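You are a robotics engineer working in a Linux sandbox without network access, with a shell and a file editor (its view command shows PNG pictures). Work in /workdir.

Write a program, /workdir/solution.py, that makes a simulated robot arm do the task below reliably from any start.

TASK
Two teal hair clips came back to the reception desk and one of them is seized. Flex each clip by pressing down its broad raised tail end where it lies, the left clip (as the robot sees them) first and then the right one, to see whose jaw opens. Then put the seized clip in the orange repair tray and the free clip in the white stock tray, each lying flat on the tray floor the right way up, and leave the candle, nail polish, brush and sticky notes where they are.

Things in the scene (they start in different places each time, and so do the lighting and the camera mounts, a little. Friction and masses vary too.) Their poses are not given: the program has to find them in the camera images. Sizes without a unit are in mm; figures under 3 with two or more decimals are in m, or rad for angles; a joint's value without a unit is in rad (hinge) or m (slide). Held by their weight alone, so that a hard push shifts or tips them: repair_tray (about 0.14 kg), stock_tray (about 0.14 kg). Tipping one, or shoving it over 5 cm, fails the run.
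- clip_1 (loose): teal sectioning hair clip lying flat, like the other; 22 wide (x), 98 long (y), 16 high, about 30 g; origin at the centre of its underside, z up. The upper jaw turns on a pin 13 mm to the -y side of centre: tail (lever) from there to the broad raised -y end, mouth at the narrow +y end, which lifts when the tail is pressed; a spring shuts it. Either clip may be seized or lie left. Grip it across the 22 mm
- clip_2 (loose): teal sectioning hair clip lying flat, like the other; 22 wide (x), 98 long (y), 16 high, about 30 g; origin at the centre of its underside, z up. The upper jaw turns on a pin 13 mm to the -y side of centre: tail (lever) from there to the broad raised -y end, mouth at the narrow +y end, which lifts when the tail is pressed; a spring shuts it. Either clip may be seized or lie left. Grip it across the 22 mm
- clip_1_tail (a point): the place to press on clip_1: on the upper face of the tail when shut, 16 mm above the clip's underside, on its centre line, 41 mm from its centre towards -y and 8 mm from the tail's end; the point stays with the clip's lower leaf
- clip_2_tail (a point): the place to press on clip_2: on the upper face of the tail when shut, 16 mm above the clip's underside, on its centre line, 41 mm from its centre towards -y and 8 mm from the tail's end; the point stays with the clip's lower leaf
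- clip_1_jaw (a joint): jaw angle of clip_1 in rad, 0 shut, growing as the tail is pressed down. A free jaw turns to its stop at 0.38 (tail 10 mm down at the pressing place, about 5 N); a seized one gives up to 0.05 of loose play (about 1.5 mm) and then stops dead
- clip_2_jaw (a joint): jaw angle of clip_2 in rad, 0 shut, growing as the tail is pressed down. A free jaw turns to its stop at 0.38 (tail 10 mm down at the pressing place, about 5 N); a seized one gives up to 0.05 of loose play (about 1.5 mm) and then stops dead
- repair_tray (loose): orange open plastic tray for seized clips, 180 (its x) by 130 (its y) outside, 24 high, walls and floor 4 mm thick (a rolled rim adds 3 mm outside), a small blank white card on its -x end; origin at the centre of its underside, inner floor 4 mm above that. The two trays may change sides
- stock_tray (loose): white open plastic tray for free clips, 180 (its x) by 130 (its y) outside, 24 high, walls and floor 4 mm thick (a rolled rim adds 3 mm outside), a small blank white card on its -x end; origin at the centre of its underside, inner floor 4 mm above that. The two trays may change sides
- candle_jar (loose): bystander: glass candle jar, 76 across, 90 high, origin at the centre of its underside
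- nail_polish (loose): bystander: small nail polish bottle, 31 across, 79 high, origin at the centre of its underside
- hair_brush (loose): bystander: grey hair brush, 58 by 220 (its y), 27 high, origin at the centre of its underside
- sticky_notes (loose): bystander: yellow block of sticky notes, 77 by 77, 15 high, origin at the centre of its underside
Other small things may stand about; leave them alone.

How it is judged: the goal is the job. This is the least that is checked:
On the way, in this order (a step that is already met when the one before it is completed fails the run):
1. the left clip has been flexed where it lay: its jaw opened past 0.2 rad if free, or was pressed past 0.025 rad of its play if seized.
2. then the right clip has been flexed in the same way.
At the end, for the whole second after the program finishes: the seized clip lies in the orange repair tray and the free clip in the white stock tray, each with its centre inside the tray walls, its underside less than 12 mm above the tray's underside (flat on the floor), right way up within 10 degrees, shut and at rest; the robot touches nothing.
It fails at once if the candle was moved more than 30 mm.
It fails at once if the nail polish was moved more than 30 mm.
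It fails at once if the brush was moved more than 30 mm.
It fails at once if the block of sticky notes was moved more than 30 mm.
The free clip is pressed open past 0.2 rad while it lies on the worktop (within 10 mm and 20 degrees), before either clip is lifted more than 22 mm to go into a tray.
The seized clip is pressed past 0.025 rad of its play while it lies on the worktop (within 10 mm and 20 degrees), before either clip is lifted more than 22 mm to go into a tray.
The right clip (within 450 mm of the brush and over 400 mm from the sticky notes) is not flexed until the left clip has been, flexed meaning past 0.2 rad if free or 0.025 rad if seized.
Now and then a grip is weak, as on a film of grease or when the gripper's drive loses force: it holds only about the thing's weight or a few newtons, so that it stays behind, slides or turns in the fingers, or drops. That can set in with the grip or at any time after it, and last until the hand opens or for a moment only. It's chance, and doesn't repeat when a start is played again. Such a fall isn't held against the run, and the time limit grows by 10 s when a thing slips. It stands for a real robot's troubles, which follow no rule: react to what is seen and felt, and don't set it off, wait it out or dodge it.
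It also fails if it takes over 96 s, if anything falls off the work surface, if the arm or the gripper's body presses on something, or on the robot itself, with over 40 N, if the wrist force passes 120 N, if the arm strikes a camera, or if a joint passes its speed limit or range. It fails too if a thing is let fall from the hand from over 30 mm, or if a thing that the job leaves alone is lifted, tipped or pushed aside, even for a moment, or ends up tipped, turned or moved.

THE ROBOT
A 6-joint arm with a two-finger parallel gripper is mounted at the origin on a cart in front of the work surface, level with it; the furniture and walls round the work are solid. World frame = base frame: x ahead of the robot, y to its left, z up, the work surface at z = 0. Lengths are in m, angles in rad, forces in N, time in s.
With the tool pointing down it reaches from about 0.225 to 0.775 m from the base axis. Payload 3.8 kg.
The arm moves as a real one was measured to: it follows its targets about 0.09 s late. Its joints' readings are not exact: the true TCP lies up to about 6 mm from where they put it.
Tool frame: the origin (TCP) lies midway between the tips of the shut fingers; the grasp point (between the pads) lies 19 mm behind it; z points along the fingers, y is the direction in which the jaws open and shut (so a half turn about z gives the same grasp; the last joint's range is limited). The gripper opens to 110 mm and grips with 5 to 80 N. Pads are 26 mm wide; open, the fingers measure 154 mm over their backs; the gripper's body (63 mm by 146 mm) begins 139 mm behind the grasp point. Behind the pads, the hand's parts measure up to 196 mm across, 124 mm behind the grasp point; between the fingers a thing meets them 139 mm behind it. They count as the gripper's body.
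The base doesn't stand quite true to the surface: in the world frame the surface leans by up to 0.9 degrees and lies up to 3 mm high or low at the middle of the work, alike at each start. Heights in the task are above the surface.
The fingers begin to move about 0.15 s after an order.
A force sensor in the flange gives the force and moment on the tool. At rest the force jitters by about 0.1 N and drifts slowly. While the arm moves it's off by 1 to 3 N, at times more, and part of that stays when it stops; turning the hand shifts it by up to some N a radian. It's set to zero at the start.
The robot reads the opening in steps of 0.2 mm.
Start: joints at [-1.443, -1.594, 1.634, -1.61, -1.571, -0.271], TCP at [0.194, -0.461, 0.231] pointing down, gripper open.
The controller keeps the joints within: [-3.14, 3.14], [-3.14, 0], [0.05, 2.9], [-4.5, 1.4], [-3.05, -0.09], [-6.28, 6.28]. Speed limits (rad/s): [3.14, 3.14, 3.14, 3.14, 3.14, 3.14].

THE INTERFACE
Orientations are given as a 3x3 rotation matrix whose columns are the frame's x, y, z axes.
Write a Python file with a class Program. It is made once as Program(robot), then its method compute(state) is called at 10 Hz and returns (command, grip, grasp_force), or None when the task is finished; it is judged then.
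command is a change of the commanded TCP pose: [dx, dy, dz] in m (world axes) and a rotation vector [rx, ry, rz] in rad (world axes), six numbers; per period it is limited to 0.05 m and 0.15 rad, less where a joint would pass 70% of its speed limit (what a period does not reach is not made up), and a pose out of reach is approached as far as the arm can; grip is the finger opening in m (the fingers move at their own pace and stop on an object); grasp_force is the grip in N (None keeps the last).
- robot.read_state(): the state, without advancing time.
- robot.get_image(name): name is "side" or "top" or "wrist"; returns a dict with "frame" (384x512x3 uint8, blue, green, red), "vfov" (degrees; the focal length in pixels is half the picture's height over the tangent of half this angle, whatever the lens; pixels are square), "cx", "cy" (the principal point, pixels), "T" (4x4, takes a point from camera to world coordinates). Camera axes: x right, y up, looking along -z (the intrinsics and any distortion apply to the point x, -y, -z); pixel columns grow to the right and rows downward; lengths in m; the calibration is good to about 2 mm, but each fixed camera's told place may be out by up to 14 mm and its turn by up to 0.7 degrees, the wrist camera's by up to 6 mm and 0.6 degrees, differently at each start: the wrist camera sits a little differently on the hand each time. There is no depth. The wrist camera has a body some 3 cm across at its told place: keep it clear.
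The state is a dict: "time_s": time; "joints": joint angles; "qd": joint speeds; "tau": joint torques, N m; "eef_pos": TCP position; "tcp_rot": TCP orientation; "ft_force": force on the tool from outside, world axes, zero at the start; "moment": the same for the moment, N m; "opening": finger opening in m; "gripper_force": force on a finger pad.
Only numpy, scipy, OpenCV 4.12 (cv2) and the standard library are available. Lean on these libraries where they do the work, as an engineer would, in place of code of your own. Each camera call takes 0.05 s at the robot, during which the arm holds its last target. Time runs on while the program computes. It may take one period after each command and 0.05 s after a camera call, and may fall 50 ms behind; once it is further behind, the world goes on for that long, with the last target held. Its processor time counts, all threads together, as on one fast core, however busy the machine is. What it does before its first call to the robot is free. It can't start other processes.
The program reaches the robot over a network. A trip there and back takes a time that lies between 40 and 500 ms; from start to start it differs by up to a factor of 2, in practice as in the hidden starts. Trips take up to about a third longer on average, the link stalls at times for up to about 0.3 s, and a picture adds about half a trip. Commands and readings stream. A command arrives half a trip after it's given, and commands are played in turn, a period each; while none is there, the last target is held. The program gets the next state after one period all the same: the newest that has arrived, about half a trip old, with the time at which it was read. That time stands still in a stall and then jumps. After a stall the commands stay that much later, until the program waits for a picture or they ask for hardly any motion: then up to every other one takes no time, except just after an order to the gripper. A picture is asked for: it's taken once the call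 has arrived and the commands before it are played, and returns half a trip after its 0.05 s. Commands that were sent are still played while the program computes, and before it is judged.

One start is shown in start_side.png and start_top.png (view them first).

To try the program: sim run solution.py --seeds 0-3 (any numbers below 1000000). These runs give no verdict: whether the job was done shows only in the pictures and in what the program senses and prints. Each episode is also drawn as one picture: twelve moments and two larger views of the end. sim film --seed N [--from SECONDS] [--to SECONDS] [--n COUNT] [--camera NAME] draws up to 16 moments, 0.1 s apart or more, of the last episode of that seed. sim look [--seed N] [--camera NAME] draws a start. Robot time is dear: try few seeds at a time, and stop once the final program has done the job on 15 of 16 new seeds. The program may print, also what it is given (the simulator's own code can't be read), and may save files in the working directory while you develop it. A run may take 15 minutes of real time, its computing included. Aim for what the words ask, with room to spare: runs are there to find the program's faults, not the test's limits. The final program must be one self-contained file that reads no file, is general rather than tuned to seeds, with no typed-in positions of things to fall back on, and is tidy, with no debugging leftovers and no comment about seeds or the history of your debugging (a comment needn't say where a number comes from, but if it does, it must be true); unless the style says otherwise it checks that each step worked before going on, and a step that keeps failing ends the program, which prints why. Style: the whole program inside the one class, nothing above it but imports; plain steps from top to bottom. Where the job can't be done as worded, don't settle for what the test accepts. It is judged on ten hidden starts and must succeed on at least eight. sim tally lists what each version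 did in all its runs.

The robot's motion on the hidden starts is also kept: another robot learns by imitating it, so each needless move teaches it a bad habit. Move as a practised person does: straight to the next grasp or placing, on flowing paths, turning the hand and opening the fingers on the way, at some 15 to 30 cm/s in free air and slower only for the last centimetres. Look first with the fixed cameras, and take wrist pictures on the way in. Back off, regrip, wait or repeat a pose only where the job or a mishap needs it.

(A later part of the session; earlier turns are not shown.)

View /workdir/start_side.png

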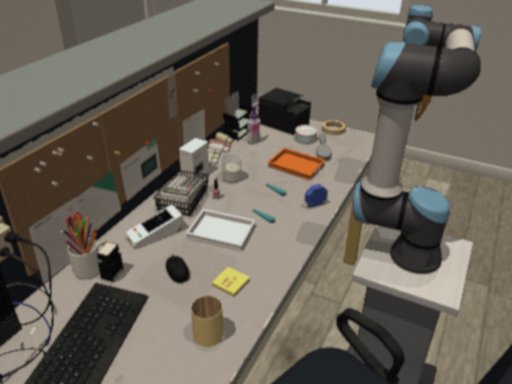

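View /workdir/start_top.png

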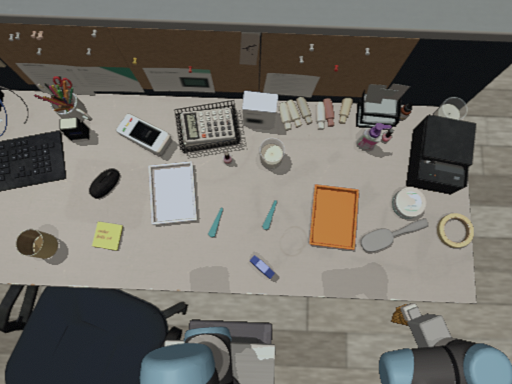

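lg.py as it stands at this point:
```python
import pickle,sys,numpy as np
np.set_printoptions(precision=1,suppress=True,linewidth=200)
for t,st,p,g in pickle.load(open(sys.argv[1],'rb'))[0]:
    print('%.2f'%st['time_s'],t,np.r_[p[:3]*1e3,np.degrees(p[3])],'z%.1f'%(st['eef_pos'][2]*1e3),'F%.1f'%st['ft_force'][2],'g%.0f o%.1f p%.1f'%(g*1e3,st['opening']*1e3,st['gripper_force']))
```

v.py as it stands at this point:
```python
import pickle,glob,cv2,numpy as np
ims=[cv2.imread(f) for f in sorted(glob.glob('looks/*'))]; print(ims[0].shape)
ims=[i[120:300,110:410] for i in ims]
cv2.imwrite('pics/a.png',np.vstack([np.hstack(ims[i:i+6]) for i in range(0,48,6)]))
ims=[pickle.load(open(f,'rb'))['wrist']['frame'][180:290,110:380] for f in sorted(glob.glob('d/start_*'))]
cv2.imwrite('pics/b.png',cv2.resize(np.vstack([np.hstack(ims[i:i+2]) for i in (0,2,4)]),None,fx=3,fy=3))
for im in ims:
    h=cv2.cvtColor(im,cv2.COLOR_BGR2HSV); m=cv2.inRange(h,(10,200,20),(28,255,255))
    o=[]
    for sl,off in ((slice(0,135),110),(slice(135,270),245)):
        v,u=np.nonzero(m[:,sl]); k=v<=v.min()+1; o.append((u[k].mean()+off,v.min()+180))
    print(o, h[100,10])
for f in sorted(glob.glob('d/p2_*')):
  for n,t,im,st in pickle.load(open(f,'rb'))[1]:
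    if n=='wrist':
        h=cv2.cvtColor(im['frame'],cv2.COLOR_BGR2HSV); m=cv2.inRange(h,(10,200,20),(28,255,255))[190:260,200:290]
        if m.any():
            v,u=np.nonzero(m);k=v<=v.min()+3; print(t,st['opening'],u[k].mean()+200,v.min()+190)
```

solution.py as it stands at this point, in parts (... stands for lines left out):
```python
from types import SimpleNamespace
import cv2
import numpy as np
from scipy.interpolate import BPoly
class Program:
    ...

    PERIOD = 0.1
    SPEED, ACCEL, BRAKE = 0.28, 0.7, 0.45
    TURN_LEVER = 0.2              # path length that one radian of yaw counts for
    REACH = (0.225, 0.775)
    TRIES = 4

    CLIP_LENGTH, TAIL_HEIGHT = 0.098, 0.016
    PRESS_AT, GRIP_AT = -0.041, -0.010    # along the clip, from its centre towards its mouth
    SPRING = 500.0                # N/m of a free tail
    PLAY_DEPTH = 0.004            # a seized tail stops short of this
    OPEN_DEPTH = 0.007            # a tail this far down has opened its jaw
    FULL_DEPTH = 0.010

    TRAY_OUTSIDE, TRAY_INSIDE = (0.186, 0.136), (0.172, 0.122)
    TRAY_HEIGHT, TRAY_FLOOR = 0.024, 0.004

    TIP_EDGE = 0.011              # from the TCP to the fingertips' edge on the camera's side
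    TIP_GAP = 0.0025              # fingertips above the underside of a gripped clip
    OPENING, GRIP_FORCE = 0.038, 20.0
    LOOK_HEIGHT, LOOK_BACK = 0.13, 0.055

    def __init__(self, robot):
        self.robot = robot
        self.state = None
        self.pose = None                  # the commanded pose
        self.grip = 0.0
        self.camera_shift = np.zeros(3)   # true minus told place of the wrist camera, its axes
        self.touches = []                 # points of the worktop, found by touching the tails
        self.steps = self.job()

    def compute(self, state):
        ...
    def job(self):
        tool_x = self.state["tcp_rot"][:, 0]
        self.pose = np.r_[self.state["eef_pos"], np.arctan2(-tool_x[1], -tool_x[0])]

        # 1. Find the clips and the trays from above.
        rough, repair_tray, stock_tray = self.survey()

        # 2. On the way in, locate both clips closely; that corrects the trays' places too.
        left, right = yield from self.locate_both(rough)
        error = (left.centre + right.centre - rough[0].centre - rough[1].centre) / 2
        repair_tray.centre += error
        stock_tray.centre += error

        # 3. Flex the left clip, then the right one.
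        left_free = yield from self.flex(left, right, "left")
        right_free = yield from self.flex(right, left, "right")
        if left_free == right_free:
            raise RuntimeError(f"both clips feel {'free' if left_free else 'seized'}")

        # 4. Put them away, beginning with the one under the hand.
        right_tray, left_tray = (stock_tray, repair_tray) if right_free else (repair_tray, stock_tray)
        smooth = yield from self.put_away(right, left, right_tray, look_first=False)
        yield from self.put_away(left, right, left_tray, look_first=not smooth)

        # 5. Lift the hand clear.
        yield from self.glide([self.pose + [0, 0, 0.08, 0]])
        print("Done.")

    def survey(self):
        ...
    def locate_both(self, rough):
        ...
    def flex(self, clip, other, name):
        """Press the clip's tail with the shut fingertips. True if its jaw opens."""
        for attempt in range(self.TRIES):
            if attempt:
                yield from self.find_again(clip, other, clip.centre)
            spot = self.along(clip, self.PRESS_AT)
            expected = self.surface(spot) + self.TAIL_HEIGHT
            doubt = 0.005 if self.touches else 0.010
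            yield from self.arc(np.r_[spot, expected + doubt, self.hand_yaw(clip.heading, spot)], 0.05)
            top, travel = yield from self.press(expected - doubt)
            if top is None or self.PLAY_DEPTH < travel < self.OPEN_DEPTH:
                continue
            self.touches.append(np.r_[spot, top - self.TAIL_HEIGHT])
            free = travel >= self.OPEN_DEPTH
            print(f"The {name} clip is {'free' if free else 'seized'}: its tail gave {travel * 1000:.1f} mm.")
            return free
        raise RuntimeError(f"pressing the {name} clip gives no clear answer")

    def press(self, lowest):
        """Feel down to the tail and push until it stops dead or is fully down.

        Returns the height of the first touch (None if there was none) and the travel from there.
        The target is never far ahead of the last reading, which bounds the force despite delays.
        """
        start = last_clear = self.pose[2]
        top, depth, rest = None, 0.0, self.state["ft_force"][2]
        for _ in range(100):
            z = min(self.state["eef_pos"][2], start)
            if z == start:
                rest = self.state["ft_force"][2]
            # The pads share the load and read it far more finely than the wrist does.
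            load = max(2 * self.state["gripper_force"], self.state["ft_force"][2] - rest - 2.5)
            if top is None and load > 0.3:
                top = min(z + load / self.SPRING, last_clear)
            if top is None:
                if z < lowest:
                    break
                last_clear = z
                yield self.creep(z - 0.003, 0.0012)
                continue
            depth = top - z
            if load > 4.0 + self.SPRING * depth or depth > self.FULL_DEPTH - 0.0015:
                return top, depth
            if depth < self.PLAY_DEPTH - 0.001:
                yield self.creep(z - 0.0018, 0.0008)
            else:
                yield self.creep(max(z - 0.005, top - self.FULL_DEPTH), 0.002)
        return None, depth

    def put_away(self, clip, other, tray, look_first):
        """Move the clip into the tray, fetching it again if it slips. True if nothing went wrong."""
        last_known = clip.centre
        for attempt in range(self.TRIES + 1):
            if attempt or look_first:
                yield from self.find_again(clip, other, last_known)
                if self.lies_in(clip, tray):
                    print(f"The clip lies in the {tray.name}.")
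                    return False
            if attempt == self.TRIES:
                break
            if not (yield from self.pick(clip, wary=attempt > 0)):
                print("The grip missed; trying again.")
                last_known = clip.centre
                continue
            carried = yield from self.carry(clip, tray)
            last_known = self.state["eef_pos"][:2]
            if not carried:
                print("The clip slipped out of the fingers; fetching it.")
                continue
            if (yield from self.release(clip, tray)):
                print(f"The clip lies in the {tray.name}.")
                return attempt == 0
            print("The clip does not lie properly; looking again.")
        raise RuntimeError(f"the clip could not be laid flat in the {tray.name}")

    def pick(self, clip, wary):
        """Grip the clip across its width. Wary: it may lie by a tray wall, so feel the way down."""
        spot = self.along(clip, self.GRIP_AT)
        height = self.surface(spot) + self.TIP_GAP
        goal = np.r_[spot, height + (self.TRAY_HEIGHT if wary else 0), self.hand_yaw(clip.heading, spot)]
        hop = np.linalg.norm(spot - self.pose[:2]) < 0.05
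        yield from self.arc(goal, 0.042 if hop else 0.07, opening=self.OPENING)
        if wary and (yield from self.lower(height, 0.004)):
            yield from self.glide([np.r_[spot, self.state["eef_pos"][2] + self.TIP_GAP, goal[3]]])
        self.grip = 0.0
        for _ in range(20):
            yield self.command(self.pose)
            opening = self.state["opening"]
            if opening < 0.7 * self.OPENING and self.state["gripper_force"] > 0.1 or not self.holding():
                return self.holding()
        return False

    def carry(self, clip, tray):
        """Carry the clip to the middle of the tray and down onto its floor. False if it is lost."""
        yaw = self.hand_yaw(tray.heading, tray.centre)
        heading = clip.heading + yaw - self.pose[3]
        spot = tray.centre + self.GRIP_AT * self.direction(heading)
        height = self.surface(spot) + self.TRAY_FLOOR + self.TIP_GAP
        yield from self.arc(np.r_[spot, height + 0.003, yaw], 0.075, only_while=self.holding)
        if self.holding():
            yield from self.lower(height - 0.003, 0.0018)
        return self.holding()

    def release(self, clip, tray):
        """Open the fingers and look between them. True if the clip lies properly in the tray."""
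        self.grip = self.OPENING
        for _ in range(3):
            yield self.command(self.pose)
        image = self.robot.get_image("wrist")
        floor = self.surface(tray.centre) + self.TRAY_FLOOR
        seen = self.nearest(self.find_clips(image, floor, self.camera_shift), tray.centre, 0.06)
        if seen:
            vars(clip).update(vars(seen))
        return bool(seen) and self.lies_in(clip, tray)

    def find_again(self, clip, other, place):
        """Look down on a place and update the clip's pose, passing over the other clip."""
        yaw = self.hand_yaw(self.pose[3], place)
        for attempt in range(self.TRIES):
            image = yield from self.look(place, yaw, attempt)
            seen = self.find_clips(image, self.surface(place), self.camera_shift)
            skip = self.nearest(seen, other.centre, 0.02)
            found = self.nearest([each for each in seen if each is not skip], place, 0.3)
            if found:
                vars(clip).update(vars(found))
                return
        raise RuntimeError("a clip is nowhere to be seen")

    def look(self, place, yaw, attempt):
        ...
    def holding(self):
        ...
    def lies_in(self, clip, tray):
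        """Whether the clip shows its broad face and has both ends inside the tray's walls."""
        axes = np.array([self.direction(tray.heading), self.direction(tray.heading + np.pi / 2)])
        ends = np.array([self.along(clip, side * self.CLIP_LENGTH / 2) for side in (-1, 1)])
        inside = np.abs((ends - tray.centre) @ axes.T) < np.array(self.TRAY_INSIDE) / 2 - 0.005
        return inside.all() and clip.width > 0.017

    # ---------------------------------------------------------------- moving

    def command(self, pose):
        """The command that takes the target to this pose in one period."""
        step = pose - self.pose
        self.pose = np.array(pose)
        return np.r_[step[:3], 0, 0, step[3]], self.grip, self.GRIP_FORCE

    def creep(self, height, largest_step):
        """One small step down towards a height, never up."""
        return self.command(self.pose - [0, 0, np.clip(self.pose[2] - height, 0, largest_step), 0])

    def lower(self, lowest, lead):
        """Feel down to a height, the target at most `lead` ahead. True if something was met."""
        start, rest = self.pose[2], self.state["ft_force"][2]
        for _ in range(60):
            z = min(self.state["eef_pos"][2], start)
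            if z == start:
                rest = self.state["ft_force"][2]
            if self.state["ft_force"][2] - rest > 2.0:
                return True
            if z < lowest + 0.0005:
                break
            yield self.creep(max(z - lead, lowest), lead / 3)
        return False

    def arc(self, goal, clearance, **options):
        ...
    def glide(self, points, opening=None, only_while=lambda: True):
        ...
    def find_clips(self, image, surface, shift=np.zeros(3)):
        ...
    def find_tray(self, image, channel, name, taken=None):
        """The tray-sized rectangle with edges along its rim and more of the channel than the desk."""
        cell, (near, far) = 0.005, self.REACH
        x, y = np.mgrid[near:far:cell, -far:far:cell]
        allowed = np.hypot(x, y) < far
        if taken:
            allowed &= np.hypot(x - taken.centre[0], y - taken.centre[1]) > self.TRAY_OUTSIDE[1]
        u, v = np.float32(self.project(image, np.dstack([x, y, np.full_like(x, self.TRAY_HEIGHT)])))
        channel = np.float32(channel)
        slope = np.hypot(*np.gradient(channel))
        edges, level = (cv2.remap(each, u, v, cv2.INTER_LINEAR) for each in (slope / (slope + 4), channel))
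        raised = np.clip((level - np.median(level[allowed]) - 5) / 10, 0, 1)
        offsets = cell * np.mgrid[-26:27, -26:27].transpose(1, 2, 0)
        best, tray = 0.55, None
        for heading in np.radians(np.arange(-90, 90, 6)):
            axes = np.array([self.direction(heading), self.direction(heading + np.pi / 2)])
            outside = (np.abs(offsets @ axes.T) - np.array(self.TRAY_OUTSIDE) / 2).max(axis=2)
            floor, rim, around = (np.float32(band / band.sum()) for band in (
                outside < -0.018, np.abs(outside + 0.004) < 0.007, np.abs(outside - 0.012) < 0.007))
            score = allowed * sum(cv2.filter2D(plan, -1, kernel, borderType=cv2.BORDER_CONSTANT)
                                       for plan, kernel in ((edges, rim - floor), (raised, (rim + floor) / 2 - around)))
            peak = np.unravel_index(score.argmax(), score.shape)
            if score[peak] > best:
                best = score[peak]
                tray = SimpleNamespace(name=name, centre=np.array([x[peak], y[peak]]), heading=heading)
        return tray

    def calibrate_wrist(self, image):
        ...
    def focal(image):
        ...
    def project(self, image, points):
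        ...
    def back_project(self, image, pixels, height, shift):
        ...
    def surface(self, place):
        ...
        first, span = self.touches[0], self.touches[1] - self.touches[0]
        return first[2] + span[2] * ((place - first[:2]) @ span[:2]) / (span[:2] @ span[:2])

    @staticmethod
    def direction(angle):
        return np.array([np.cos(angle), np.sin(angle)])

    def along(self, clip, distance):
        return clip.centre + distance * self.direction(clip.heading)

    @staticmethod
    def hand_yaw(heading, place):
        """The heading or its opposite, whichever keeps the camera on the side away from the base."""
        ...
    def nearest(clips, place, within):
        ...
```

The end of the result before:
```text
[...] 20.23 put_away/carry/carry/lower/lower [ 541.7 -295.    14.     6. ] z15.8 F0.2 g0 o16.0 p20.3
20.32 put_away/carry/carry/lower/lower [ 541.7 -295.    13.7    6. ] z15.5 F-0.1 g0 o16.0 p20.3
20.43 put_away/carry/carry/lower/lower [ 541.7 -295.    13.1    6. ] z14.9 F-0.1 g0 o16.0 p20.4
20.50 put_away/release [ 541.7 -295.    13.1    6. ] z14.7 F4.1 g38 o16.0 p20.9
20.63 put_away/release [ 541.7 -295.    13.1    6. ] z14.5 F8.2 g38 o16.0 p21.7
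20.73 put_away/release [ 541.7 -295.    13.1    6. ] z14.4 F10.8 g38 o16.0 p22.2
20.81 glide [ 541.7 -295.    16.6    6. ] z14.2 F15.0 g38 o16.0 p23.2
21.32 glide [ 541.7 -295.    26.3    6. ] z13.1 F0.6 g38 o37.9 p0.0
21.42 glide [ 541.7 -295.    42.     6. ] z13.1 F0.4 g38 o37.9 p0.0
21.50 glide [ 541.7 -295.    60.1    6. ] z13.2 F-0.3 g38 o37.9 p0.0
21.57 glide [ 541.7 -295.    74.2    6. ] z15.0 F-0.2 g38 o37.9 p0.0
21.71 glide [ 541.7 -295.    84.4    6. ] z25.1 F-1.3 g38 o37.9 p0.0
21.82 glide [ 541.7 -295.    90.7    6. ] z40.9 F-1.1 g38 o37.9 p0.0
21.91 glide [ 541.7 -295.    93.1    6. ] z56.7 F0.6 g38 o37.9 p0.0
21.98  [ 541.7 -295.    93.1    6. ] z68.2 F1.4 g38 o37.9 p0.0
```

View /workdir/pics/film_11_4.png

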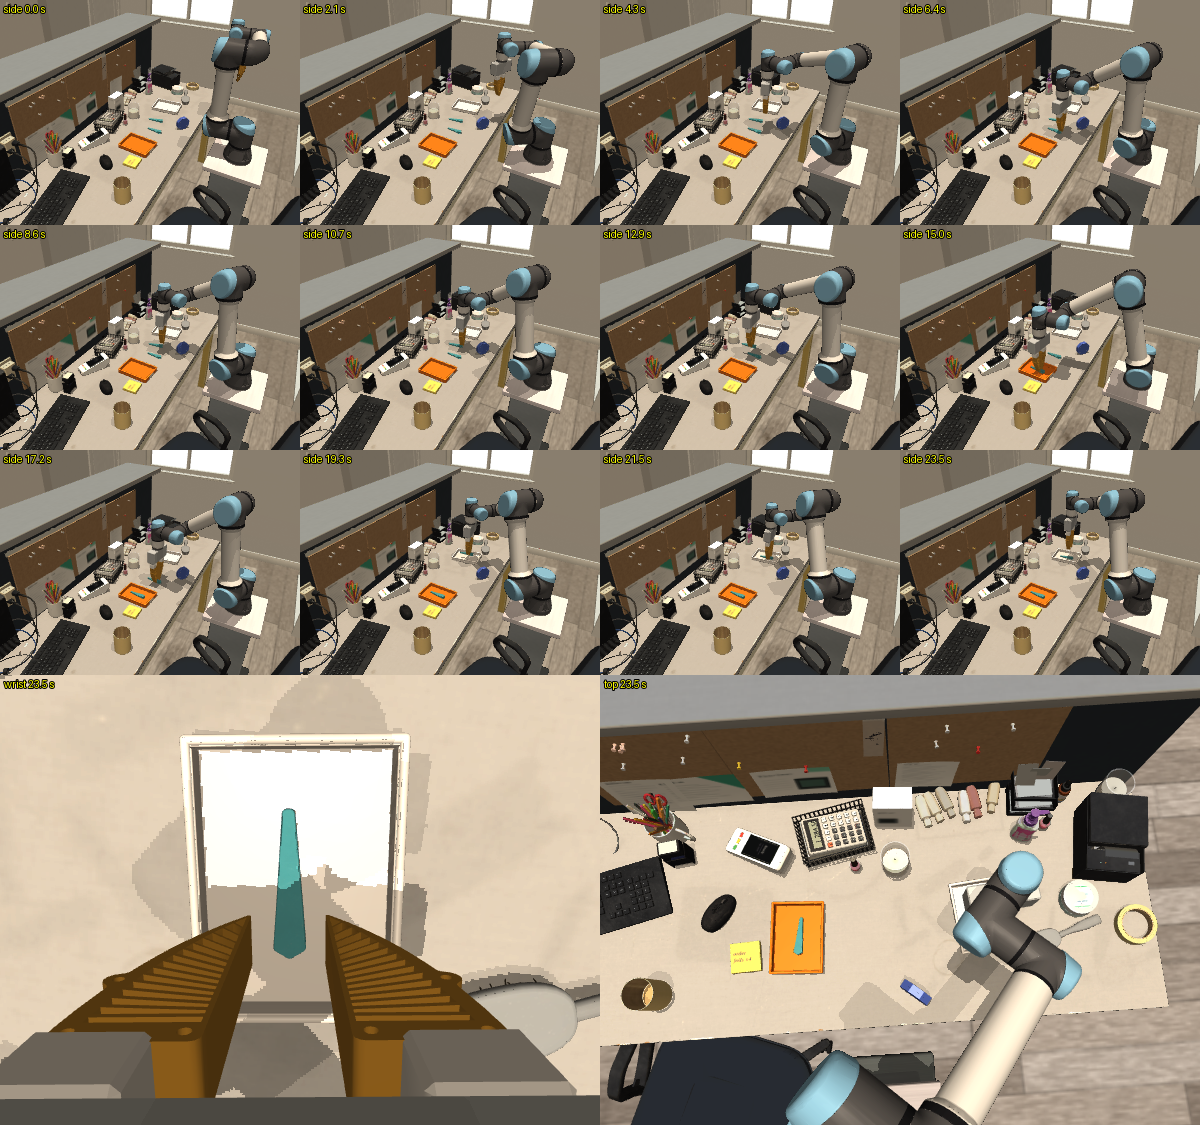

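```bash
cd /workdir; python3 - <<'E'
s=open('solution.py').read()
def rep(a,b):
    global s
    assert s.count(a)==1,a
    s=s.replace(a,b)
rep("PLAY_DEPTH = 0.004            # a seized tail stops short of this","PLAY_DEPTH = 0.0035           # a seized tail stops short of this, the fingers' give included")
rep("if top is None or self.PLAY_DEPTH < travel < self.OPEN_DEPTH:","if top is None or 1.5 * self.PLAY_DEPTH < travel < self.OPEN_DEPTH:")
rep("if depth < self.PLAY_DEPTH - 0.001:","if depth < self.PLAY_DEPTH:")
rep("load > 4.0 + self.SPRING","load > 3.5 + self.SPRING")
rep("self.pick(clip, wary=attempt > 0)","self.pick(clip)")
a=s.index("    def pick("); b=s.index("    def release(")
s=s[:a]+'''    def pick(self, clip):
        """Grip the clip across its width. True if the clip, and nothing wider, is in the fingers."""
        spot = self.along(clip, self.GRIP_AT)
        height = self.surface(spot) + self.TIP_GAP
        goal = np.r_[spot, height, self.hand_yaw(clip.heading, spot)]
        room = min(self.beyond(spot, tray, self.TRAY_OUTSIDE) for tray in self.trays)
        if room > 0.03:
            near = np.linalg.norm(spot - self.pose[:2]) < 0.05
            yield from self.arc(goal, 0.04 if near else 0.07, opening=self.OPENING)
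        else:
            # In or beside a tray: open the fingers less and feel the way down past its wall.
            yield from self.arc(goal + [0, 0, self.TRAY_HEIGHT, 0], 0.07, opening=self.NARROW_OPENING)
            if (yield from self.lower(height, 0.004)):
                yield from self.glide([self.pose + [0, 0, self.TIP_GAP, 0]])
        opened, self.grip = self.grip, 0.0
        for _ in range(20):
            yield self.command(self.pose)
            opening, squeeze = self.state["opening"], self.state["gripper_force"]
            if not self.holding() or (opening < min(self.CLIP_WIDTH, opened - 0.003) and squeeze > 0.1):
                return self.holding()
        self.grip = opened
        yield from self.hold(3)
        return False

    def carry(self, clip, tray):
        """Carry the clip to the middle of the tray and down onto its floor. False if it is lost."""
        yaw = self.hand_yaw(tray.heading, tray.centre)
        heading = clip.heading + yaw - self.pose[3]
        spot = tray.centre + self.GRIP_AT * self.direction(heading)
        height = self.surface(spot) + self.TRAY_FLOOR + self.TIP_GAP
        yield from self.arc(np.r_[spot, height + 0.002, yaw], 0.075, only_while=self.holding)
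        if self.holding():
            yield from self.lower(height - 0.001, 0.0015)
        return self.holding()

'''+s[b:]
rep("""        for _ in range(3):
            yield self.command(self.pose)
""","        yield from self.hold(3)\n")
rep("""        yield self.command(self.pose)
        return self.robot""","        yield from self.hold(1)\n        return self.robot")
rep("    def creep(","""    def hold(self, periods):
        for _ in range(periods):
            yield self.command(self.pose)

    def creep(""")
rep("""- rest > 2.0:
""","""- rest > 2.0:
                yield self.command(np.r_[self.pose[:2], z, self.pose[3]])    # rest on it without pushing
""")
a=s.index("        axes = np.array([self.direction(tray.heading)"); b=s.index("    # ---------------------------------------------------------------- moving")
s=s[:a]+'''        ends = [self.along(clip, side * self.CLIP_LENGTH / 2) for side in (-1, 1)]
        return clip.width > 0.017 and all(self.beyond(end, tray, self.TRAY_INSIDE) < -0.003 for end in ends)

'''+s[b:]
rep("""            axes = np.array([self.direction(heading), self.direction(heading + np.pi / 2)])
            outside = (np.abs(offsets @ axes.T) - np.array(self.TRAY_OUTSIDE) / 2).max(axis=2)
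""","""            outside = self.beyond(offsets, SimpleNamespace(centre=0, heading=heading), self.TRAY_OUTSIDE)
""")
rep("    def along(self",'''    def beyond(self, points, tray, size):
        """How far points lie outside a rectangle of this size round the tray's centre."""
        axes = np.array([self.direction(tray.heading), self.direction(tray.heading + np.pi / 2)])
        return (np.abs((points - tray.centre) @ axes.T) - np.array(size) / 2).max(axis=-1)

    def along(self''')
rep("CLIP_LENGTH, TAIL_HEIGHT = 0.098, 0.016","CLIP_LENGTH, CLIP_WIDTH, TAIL_HEIGHT = 0.098, 0.022, 0.016")
rep("    OPENING, GRIP_FORCE = 0.038, 20.0","    OPENING, NARROW_OPENING, GRIP_FORCE = 0.038, 0.026, 20.0")
rep("        self.steps = self.job()","        self.trays = []\n        self.steps = self.job()")
rep("""        repair_tray.centre += error
        stock_tray.centre += error
""","""        self.trays = [repair_tray, stock_tray]
        for tray in self.trays:
            tray.centre += error
""")
rep("        yaw = self.hand_yaw(self.pose[3], place)\n        for attempt in range(self.TRIES):\n            image = yield from self.look(place, yaw, attempt)","        yaw = self.hand_yaw(self.pose[3], place)\n        for attempt in range(self.TRIES):\n            image = yield from self.look(place, yaw, attempt)")
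rep('''        heading = clip.heading + yaw''','''        heading = clip.heading + yaw''')
open('solution.py','w').write(s)
E
cat > fault.txt <<'E'

Dev=Program
class Program(Dev):
    n=0; carries=0; was=False
    def fault(s,c,names,st):
        now='carry' in names
        if now and not s.was: s.carries+=1; s.n=0; s.k=int(np.random.default_rng().integers(0,11)); 
        s.was=now; s.n+=1
        if now and s.carries in (1,3) and s.k<s.n<=s.k+2:
            print('inject',s.k); return c[0],0.028,c[2]
        return c
E
cat solution.py wrap.txt fault.txt > devf.py; sim run devf.py --seeds 5-8
```

```text
seed 5: ran (33.09 s, 0.22 s of it while the program computed)
  peaks (forces smoothed over 0.04 s; joint_speed as a share of its limit): {'wrist_N': 13.34, 'joint_speed': 0.37}
  printed:
    t=0.0 [[546.6, -2.7, -10.5, 17.5], [524.4, -112.3, 10.7, 19.2]]
    shift True [-1.7 -4.8  0. ]
    t=3.3 [[548.6, -0.9, -10.9, 21.9], [526.9, -112.5, 11.8, 21.5]]
    press (np.float64(0.019995082671771566), np.float64(0.0027097468076075354)) [0.50837402 0.00682178]
    The left clip is seized: its tail gave 2.7 mm.
    press (np.float64(0.02121629019262721), np.float64(0.00855742219225085)) [ 0.48677774 -0.12095224]
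    The right clip is free: its tail gave 8.6 mm.
    tray stock tray [ 587. -324.] -6 opening 0.015675 24.883115059117458
    inject 7
    inject 7
    The clip slipped out of the fingers; fetching it.
    t=14.0 [[573.8, -224.5, -23.4, 23.9]]
    tray stock tray [ 587. -324.] -6 opening 0.018645 19.99307437704374
    lower True 2.1 above lowest
    t=18.7 [[586.7, -322.4, -6.9, 21.6]]
    The clip lies in the stock tray.
    t=21.1 [[549.0, -0.9, -10.3, 20.0]]
    tray repair tray [552. 176.] -12 opening 0.01419 20.129759113785113
    inject 0
    inject 0
    The clip slipped out of the fingers; fetching it.
    t=25.2 [[545.9, 1.0, -10.2, 22.2]]
    tray repair tray [552. 176.] -12 opening 0.014355 20.743542614625312
    lower True 1.0 above lowest
    t=30.4 [[552.3, 175.3, -12.3, 19.8]]
    The clip lies in the repair tray.
    Done.
    /workdir/d/r_1799224578534.pkl
seed 6: ran (32.12 s, 0.25 s of it while the program computed)
  peaks (forces smoothed over 0.04 s; joint_speed as a share of its limit): {'wrist_N': 13.79, 'joint_speed': 0.28}
  printed:
    t=0.0 [[545.7, -124.0, -25.1, 19.3], [506.5, 14.1, -1.9, 18.5]]
    shift True [-1.7  1.5  0. ]
    t=3.1 [[506.4, 19.7, -2.2, 23.3], [547.6, -120.3, -24.2, 22.9]]
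    press (np.float64(0.019524333429707903), np.float64(0.003672846546448779)) [0.46545123 0.02128706]
    The left clip is seized: its tail gave 3.7 mm.
    press (np.float64(0.021285408859853097), np.float64(0.00933174602601481)) [ 0.51022639 -0.10345083]
    The right clip is free: its tail gave 9.3 mm.
    tray stock tray [566. 160.] 6 opening 0.01551 21.395903381934147
    inject 1
    inject 1
    The clip slipped out of the fingers; fetching it.
    t=12.9 [[547.6, -117.6, -24.0, 23.6], [510.4, 18.8, -2.4, 20.8]]
    tray stock tray [566. 160.] 6 opening 0.01551 21.11950617932095
    lower True 1.9 above lowest
    t=18.2 [[563.8, 159.3, 5.9, 21.1]]
    The clip lies in the stock tray.
    t=20.1 [[508.3, 19.0, -1.6, 20.9]]
    tray repair tray [ 511. -310.] -12 opening 0.01551 20.732382691327302
    inject 7
    inject 7
    The clip slipped out of the fingers; fetching it.
    t=24.6 [[505.9, -142.9, -11.3, 23.8]]
    tray repair tray [ 511. -310.] -12 opening 0.015675 20.15754614140178
    lower True 0.8 above lowest
    t=29.6 [[504.6, -317.7, -14.3, 20.5]]
    The clip lies in the repair tray.
    Done.
    /workdir/d/r_1799224573401.pkl
seed 7: ran (32.85 s, 0.28 s of it while the program computed)
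  peaks (forces smoothed over 0.04 s; joint_speed as a share of its limit): {'wrist_N': 14.23, 'joint_speed': 0.22}
  printed:
    t=0.0 [[554.9, 28.1, 8.6, 19.3], [556.0, -148.0, 15.9, 20.0]]
    shift True [2.  0.9 0. ]
    t=3.2 [[553.2, -150.3, 16.8, 22.8], [550.8, 27.6, 7.9, 23.2]]
    press (np.float64(0.02007194378363004), np.float64(0.0030163977152747982)) [0.51019356 0.02195543]
    The left clip is seized: its tail gave 3.0 mm.
    press (np.float64(0.021659427704069395), np.float64(0.008679353589789406)) [ 0.5139624  -0.16212183]
    The right clip is free: its tail gave 8.7 mm.
    tray stock tray [507. 184.] 6 opening 0.01584 22.975741225056847
    inject 9
    inject 9
    The clip slipped out of the fingers; fetching it.
    t=14.2 [[554.0, 28.4, 9.6, 24.3], [524.4, 73.8, -2.3, 23.0]]
    tray stock tray [507. 184.] 6 opening 0.01386 19.96824952806257
    lower True 0.4 above lowest
    t=19.3 [[506.0, 181.1, 6.3, 19.8]]
    The clip lies in the stock tray.
    t=21.1 [[552.0, 27.2, 8.5, 20.2], [503.5, 180.3, 4.6, 25.1]]
    tray repair tray [ 582. -316.] 6 opening 0.020955 0.14665313065052032
    inject 1
    inject 1
    The clip slipped out of the fingers; fetching it.
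    t=25.2 [[550.4, 19.9, 5.4, 23.9]]
    tray repair tray [ 582. -316.] 6 opening 0.020955 0.2677821701945504
    lower True 2.3 above lowest
    t=30.3 [[582.9, -316.7, 7.1, 20.6]]
    The clip lies in the repair tray.
    Done.
    /workdir/d/r_1799224574042.pkl
seed 8: ran (37.43 s, 0.25 s of it while the program computed)
  peaks (forces smoothed over 0.04 s; joint_speed as a share of its limit): {'wrist_N': 15.19, 'joint_speed': 0.23}
  printed:
    t=0.0 [[550.7, -143.9, -7.7, 18.6], [520.1, 32.2, 16.0, 18.0]]
    shift True [1.5 1.5 0. ]
    t=3.2 [[552.9, -138.5, -6.7, 22.7], [519.8, 38.2, 15.5, 23.5]]
    press (np.float64(0.019695884907429143), np.float64(0.008711508140102117)) [0.48030953 0.02721241]
    The left clip is free: its tail gave 8.7 mm.
    press (np.float64(0.021263514034424072), np.float64(0.002496413661324602)) [ 0.51221179 -0.13367818]
    The right clip is seized: its tail gave 2.5 mm.
    tray repair tray [551. 166.] -6 opening 0.015675 24.796786176509613
    inject 10
    inject 10
    The clip slipped out of the fingers; fetching it.
    t=14.9 [[543.4, 71.7, 0.7, 22.8], [519.4, 35.8, 9.2, 23.6]]
    lower False 0.3 above lowest
    tray repair tray [551. 166.] -6 opening 0.015675 22.164861817291225
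    lower True 1.1 above lowest
    t=23.0 [[550.9, 165.7, -6.5, 20.4], [520.3, 38.2, 10.0, 25.1]]
    The clip lies in the repair tray.
    t=24.8 [[551.7, 164.8, -7.5, 23.9], [520.1, 35.3, 8.0, 20.3]]
    tray stock tray [ 521. -299.] -6 opening 0.015675 20.993257744441962
    inject 7
    inject 7
    The clip slipped out of the fingers; fetching it.
    t=29.8 [[519.1, -132.5, 5.4, 23.3]]
    tray stock tray [ 521. -299.] -6 opening 0.015675 21.874291885662842
    lower True 1.7 above lowest
    t=34.6 [[520.8, -299.0, -5.7, 20.4]]
    The clip lies in the stock tray.
    Done.
    /workdir/d/r_1799224575039.pkl
seed 5 drawn, picture: /workdir/pics/film_15_5.png
seed 6 drawn, picture: /workdir/pics/film_15_6.png
seed 7 drawn, picture: /workdir/pics/film_15_7.png
seed 8 drawn, picture: /workdir/pics/film_15_8.png
4 run
```

View /workdir/pics/film_15_8.png

```bash
cd /workdir; python3 lg.py d/r_1799224573401.pkl | sed -n 42,75p; echo; python3 lg.py d/r_1799224574042.pkl | awk '$1>22 && $1<24.2'; python3 - <<'E'
import pickle,cv2,numpy as np
o=[]
for f in ['1799224578534','1799224573401','1799224574042','1799224575039']:
    ims=[i[2]['frame'] for i in pickle.load(open(f'd/r_{f}.pkl','rb'))[1] if i[0]=='wrist']
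    o.append(np.hstack([i[20:330,90:420] for i in ims[:6]]))
cv2.imwrite('pics/a.png',np.vstack(o))
E
```

View /workdir/pics/a.png

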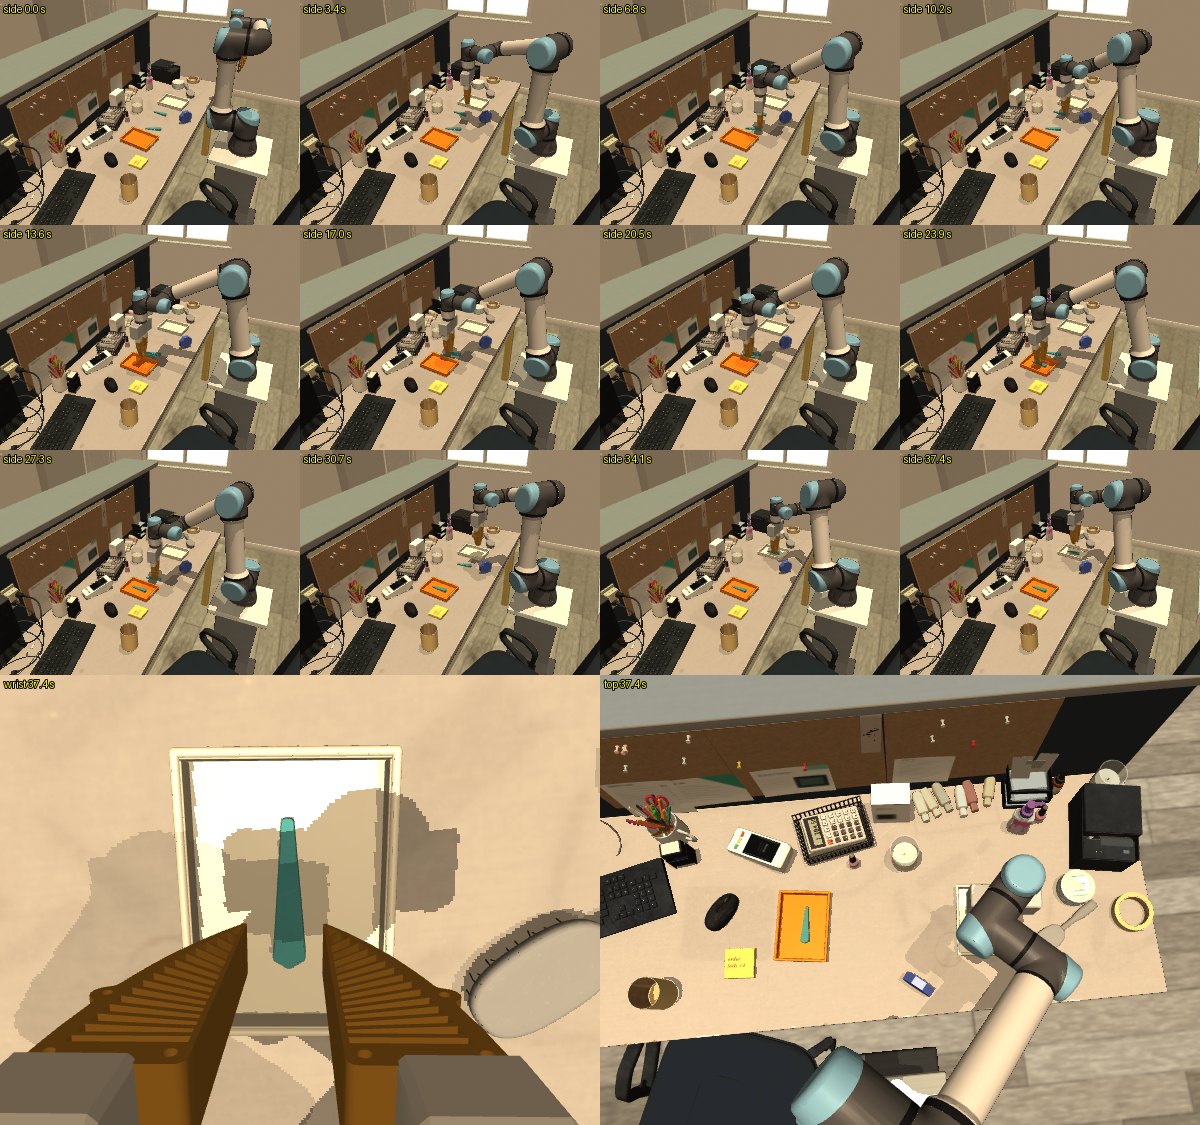

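```text
4.97 flex/press/press [465.5  21.3  23.6  -2.2] z28.9 F0.1 g0 o0.5 p0.0
5.08 flex/press/press [465.5  21.3  23.   -2.2] z26.6 F0.0 g0 o0.5 p0.0
5.17 flex/press/press [465.5  21.3  22.2  -2.2] z25.2 F0.1 g0 o0.5 p0.0
5.28 flex/press/press [465.5  21.3  21.   -2.2] z24.0 F0.1 g0 o0.5 p0.0
5.38 flex/press/press [465.5  21.3  20.2  -2.2] z23.2 F0.5 g0 o0.5 p0.0
5.48 flex/press/press [465.5  21.3  19.4  -2.2] z22.4 F0.8 g0 o0.5 p0.0
5.58 flex/press/press [465.5  21.3  18.3  -2.2] z21.3 F0.5 g0 o0.5 p0.0
5.64 flex/press/press [465.5  21.3  17.7  -2.2] z20.7 F0.3 g0 o0.5 p0.0
5.78 flex/press/press [465.5  21.3  16.6  -2.2] z19.6 F0.5 g0 o0.5 p0.0
5.88 flex/press/press [465.5  21.3  16.6  -2.2] z18.7 F0.8 g0 o0.5 p0.2
5.97 flex/press/press [465.5  21.3  16.1  -2.2] z17.9 F1.0 g0 o0.5 p0.4
6.07 flex/press/press [465.5  21.3  15.3  -2.2] z17.1 F1.4 g0 o0.5 p0.6
6.18 flex/press/press [465.5  21.3  14.9  -2.2] z16.7 F3.6 g0 o0.5 p1.5
6.25 flex/press/press [465.5  21.3  14.7  -2.2] z16.5 F4.8 g0 o0.5 p2.0
6.38 flex/arc/glide [465.5  21.3  18.4  -2.2] z15.9 F9.9 g0 o0.5 p4.7
6.47 flex/arc/glide [465.9  20.   27.9  -2.5] z15.5 F12.9 g0 o0.5 p6.4
6.58 flex/arc/glide [468.9  11.6  39.4  -4. ] z15.5 F11.7 g0 o0.5 p6.0
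6.66 flex/arc/glide [474.9  -5.1  46.8  -6.9] z17.0 F0.2 g0 o0.5 p0.5
6.78 flex/arc/glide [482.4 -26.1  50.5 -10.6] z24.9 F-0.4 g0 o0.5 p0.0
6.88 flex/arc/glide [490.  -47.2  51.4 -14.3] z35.5 F0.8 g0 o0.5 p0.0
6.97 flex/arc/glide [496.9 -66.2  50.3 -17.7] z44.2 F1.8 g0 o0.5 p0.0
7.08 flex/arc/glide [502.4 -81.7  47.6 -20.4] z49.2 F1.0 g0 o0.5 p0.0
7.18 flex/arc/glide [506.3 -92.5  43.7 -22.3] z51.2 F0.4 g0 o0.5 p0.0
7.24 flex/arc/glide [508.7 -99.2  39.  -23.5] z51.0 F-0.4 g0 o0.5 p0.0
7.38 flex/arc/glide [ 509.8 -102.4   33.9  -24. ] z48.2 F0.8 g0 o0.5 p0.0
7.47 flex/arc/glide [ 510.2 -103.3   29.5  -24.2] z45.0 F-0.0 g0 o0.5 p0.0
7.58 flex/arc/glide [ 510.2 -103.4   26.4  -24.2] z40.6 F0.2 g0 o0.5 p0.0
7.67 flex/arc/glide [ 510.2 -103.5   24.5  -24.2] z35.6 F-0.1 g0 o0.5 p0.0
7.78 flex/press/press [ 510.2 -103.5   23.3  -24.2] z31.0 F0.1 g0 o0.5 p0.0
7.87 flex/press/press [ 510.2 -103.5   22.1  -24.2] z27.7 F0.7 g0 o0.5 p0.0
7.97 flex/press/press [ 510.2 -103.5   21.5  -24.2] z25.2 F0.4 g0 o0.5 p0.0
8.06 flex/press/press [ 510.2 -103.5   20.9  -24.2] z23.9 F0.1 g0 o0.5 p0.0
8.17 flex/press/press [ 510.2 -103.5   19.7  -24.2] z22.6 F0.4 g0 o0.5 p0.0
8.27 flex/press/press [ 510.2 -103.5   18.8  -24.2] z21.8 F0.3 g0 o0.5 p0.0

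22.02 put_away/pick/arc/glide [541.3  25.7  23.    8.5] z90.9 F1.4 g38 o37.9 p0.0
22.20 put_away/pick/arc/glide [541.9  25.7  16.3   8.5] z55.7 F-0.2 g38 o37.9 p0.0
22.27 put_away/pick/arc/glide [542.1  25.7  11.7   8.5] z47.8 F-1.4 g38 o37.9 p0.0
22.40 put_away/pick/arc/glide [542.1  25.7   8.5   8.5] z35.0 F0.1 g38 o37.9 p0.0
22.49 put_away/pick/arc/glide [542.1  25.7   6.5   8.5] z25.5 F-0.6 g38 o37.9 p0.0
22.60 put_away/pick [542.1  25.7   6.5   8.5] z17.5 F0.1 g0 o37.9 p0.0
22.69 put_away/pick [542.1  25.7   6.5   8.5] z12.9 F-0.3 g0 o37.9 p0.0
22.79 put_away/pick [542.1  25.7   6.5   8.5] z9.3 F0.3 g0 o37.9 p0.0
22.89 put_away/pick [542.1  25.7   6.5   8.5] z7.1 F0.4 g0 o37.9 p0.0
23.00 put_away/pick [542.1  25.7   6.5   8.5] z6.5 F0.5 g0 o36.5 p0.0
23.06 put_away/carry/carry/arc/glide [542.1  25.7  11.    8.5] z6.5 F0.5 g0 o21.0 p0.1
23.20 put_away/carry/carry/arc/glide [542.2  24.9  22.2   8.5] z6.6 F1.6 g0 o14.2 p19.9
23.27 put_away/carry/carry/arc/glide [542.8  17.7  38.8   8.5] z6.6 F1.6 g0 o14.2 p19.9
23.38 put_away/carry/carry/arc/glide [544.5  -2.2  53.6   8.3] z6.7 F-0.5 g0 o14.2 p19.9
23.48 put_away/carry/carry/arc/glide [546.7 -28.4  63.    8.1] z9.7 F-1.9 g0 o14.2 p19.9
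23.60 put_away/carry/carry/arc/glide [549.1 -55.5  68.8   7.9] z20.7 F-1.3 g0 o15.8 p6.5
23.70 put_away/carry/carry/arc/glide [551.4 -83.   72.5   7.7] z35.9 F0.1 g0 o26.4 p0.0
23.78 put_away/carry/carry/arc/glide [ 553.8 -110.7   74.9    7.5] z48.5 F0.2 g0 o27.7 p0.0
23.87 put_away/carry/carry/arc/glide [ 556.2 -138.4   76.     7.3] z58.2 F0.5 g0 o9.7 p0.0
23.99 put_away/carry/carry/arc/glide [ 557.6 -155.1   76.8    7.2] z67.3 F0.2 g0 o0.7 p0.0
24.10 put_away/carry/carry/arc/glide [ 558.2 -162.    77.     7.1] z71.8 F0.1 g0 o0.5 p0.0
24.19 put_away/find_again/look/arc/glide [ 558.1 -161.9   80.5    7.1] z74.3 F0.6 g0 o0.5 p0.0
```

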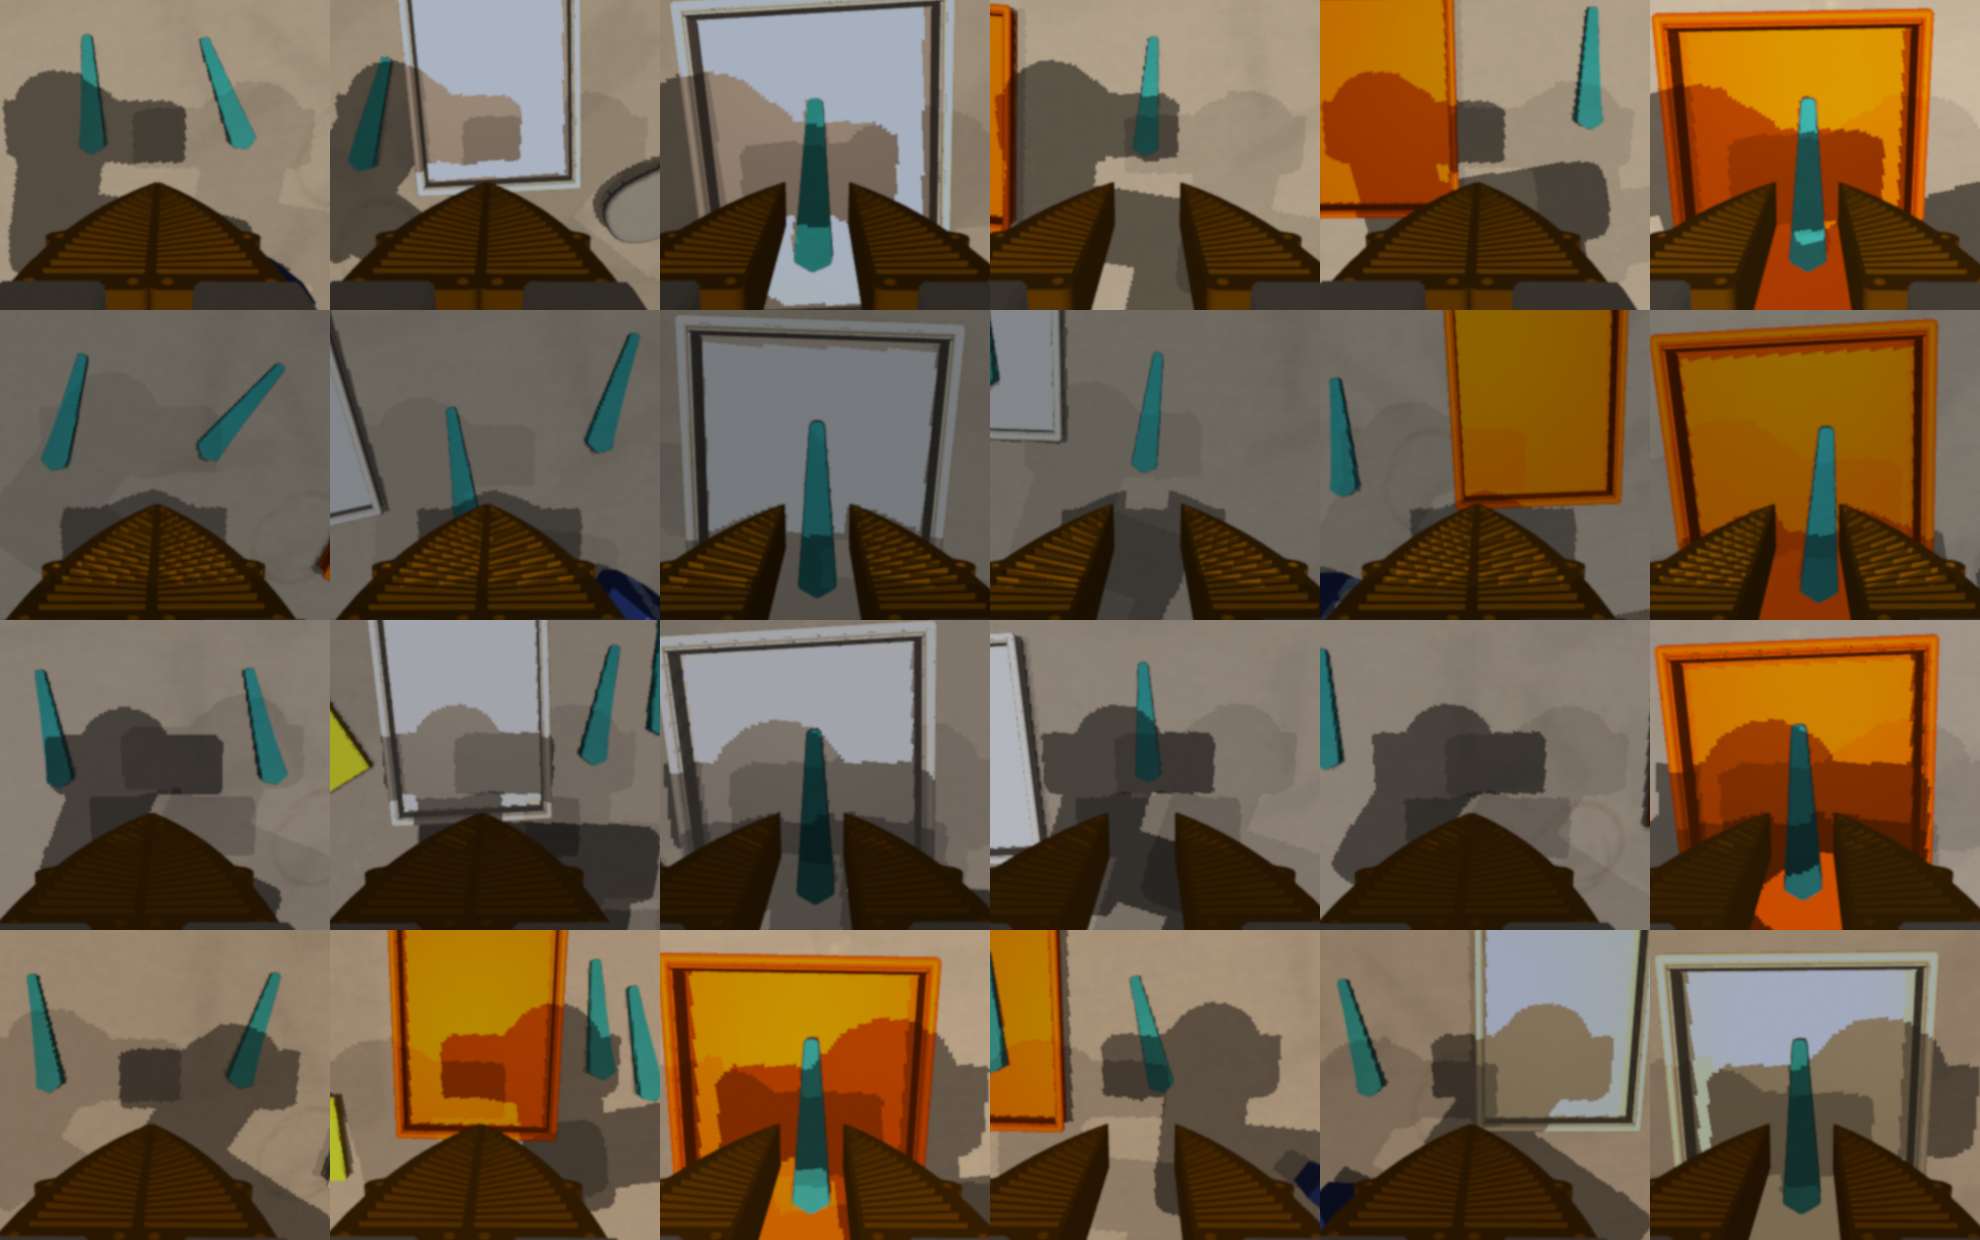

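```bash
cd /workdir; python3 - <<'E'
import pickle,cv2,numpy as np
ims=[i[2]['frame'] for i in pickle.load(open(f'd/r_1799224578534.pkl','rb'))[1] if i[0]=='wrist']
o=[ims[0][40:240,130:230],ims[1][40:240,80:180],ims[2][105:305,195:295],ims[5][105:305,195:295]]
o=np.hstack(o); o=(255*(o/255.)**.6).astype(np.uint8)
cv2.imwrite('pics/a.png',cv2.resize(o,None,fx=4.5,fy=4.5,interpolation=cv2.INTER_CUBIC))
E
sim film --seed 5 --from 17 --to 21 --n 4 --camera wrist
```

View /workdir/pics/a.png

```text
picture: /workdir/pics/part_0_5.png
```

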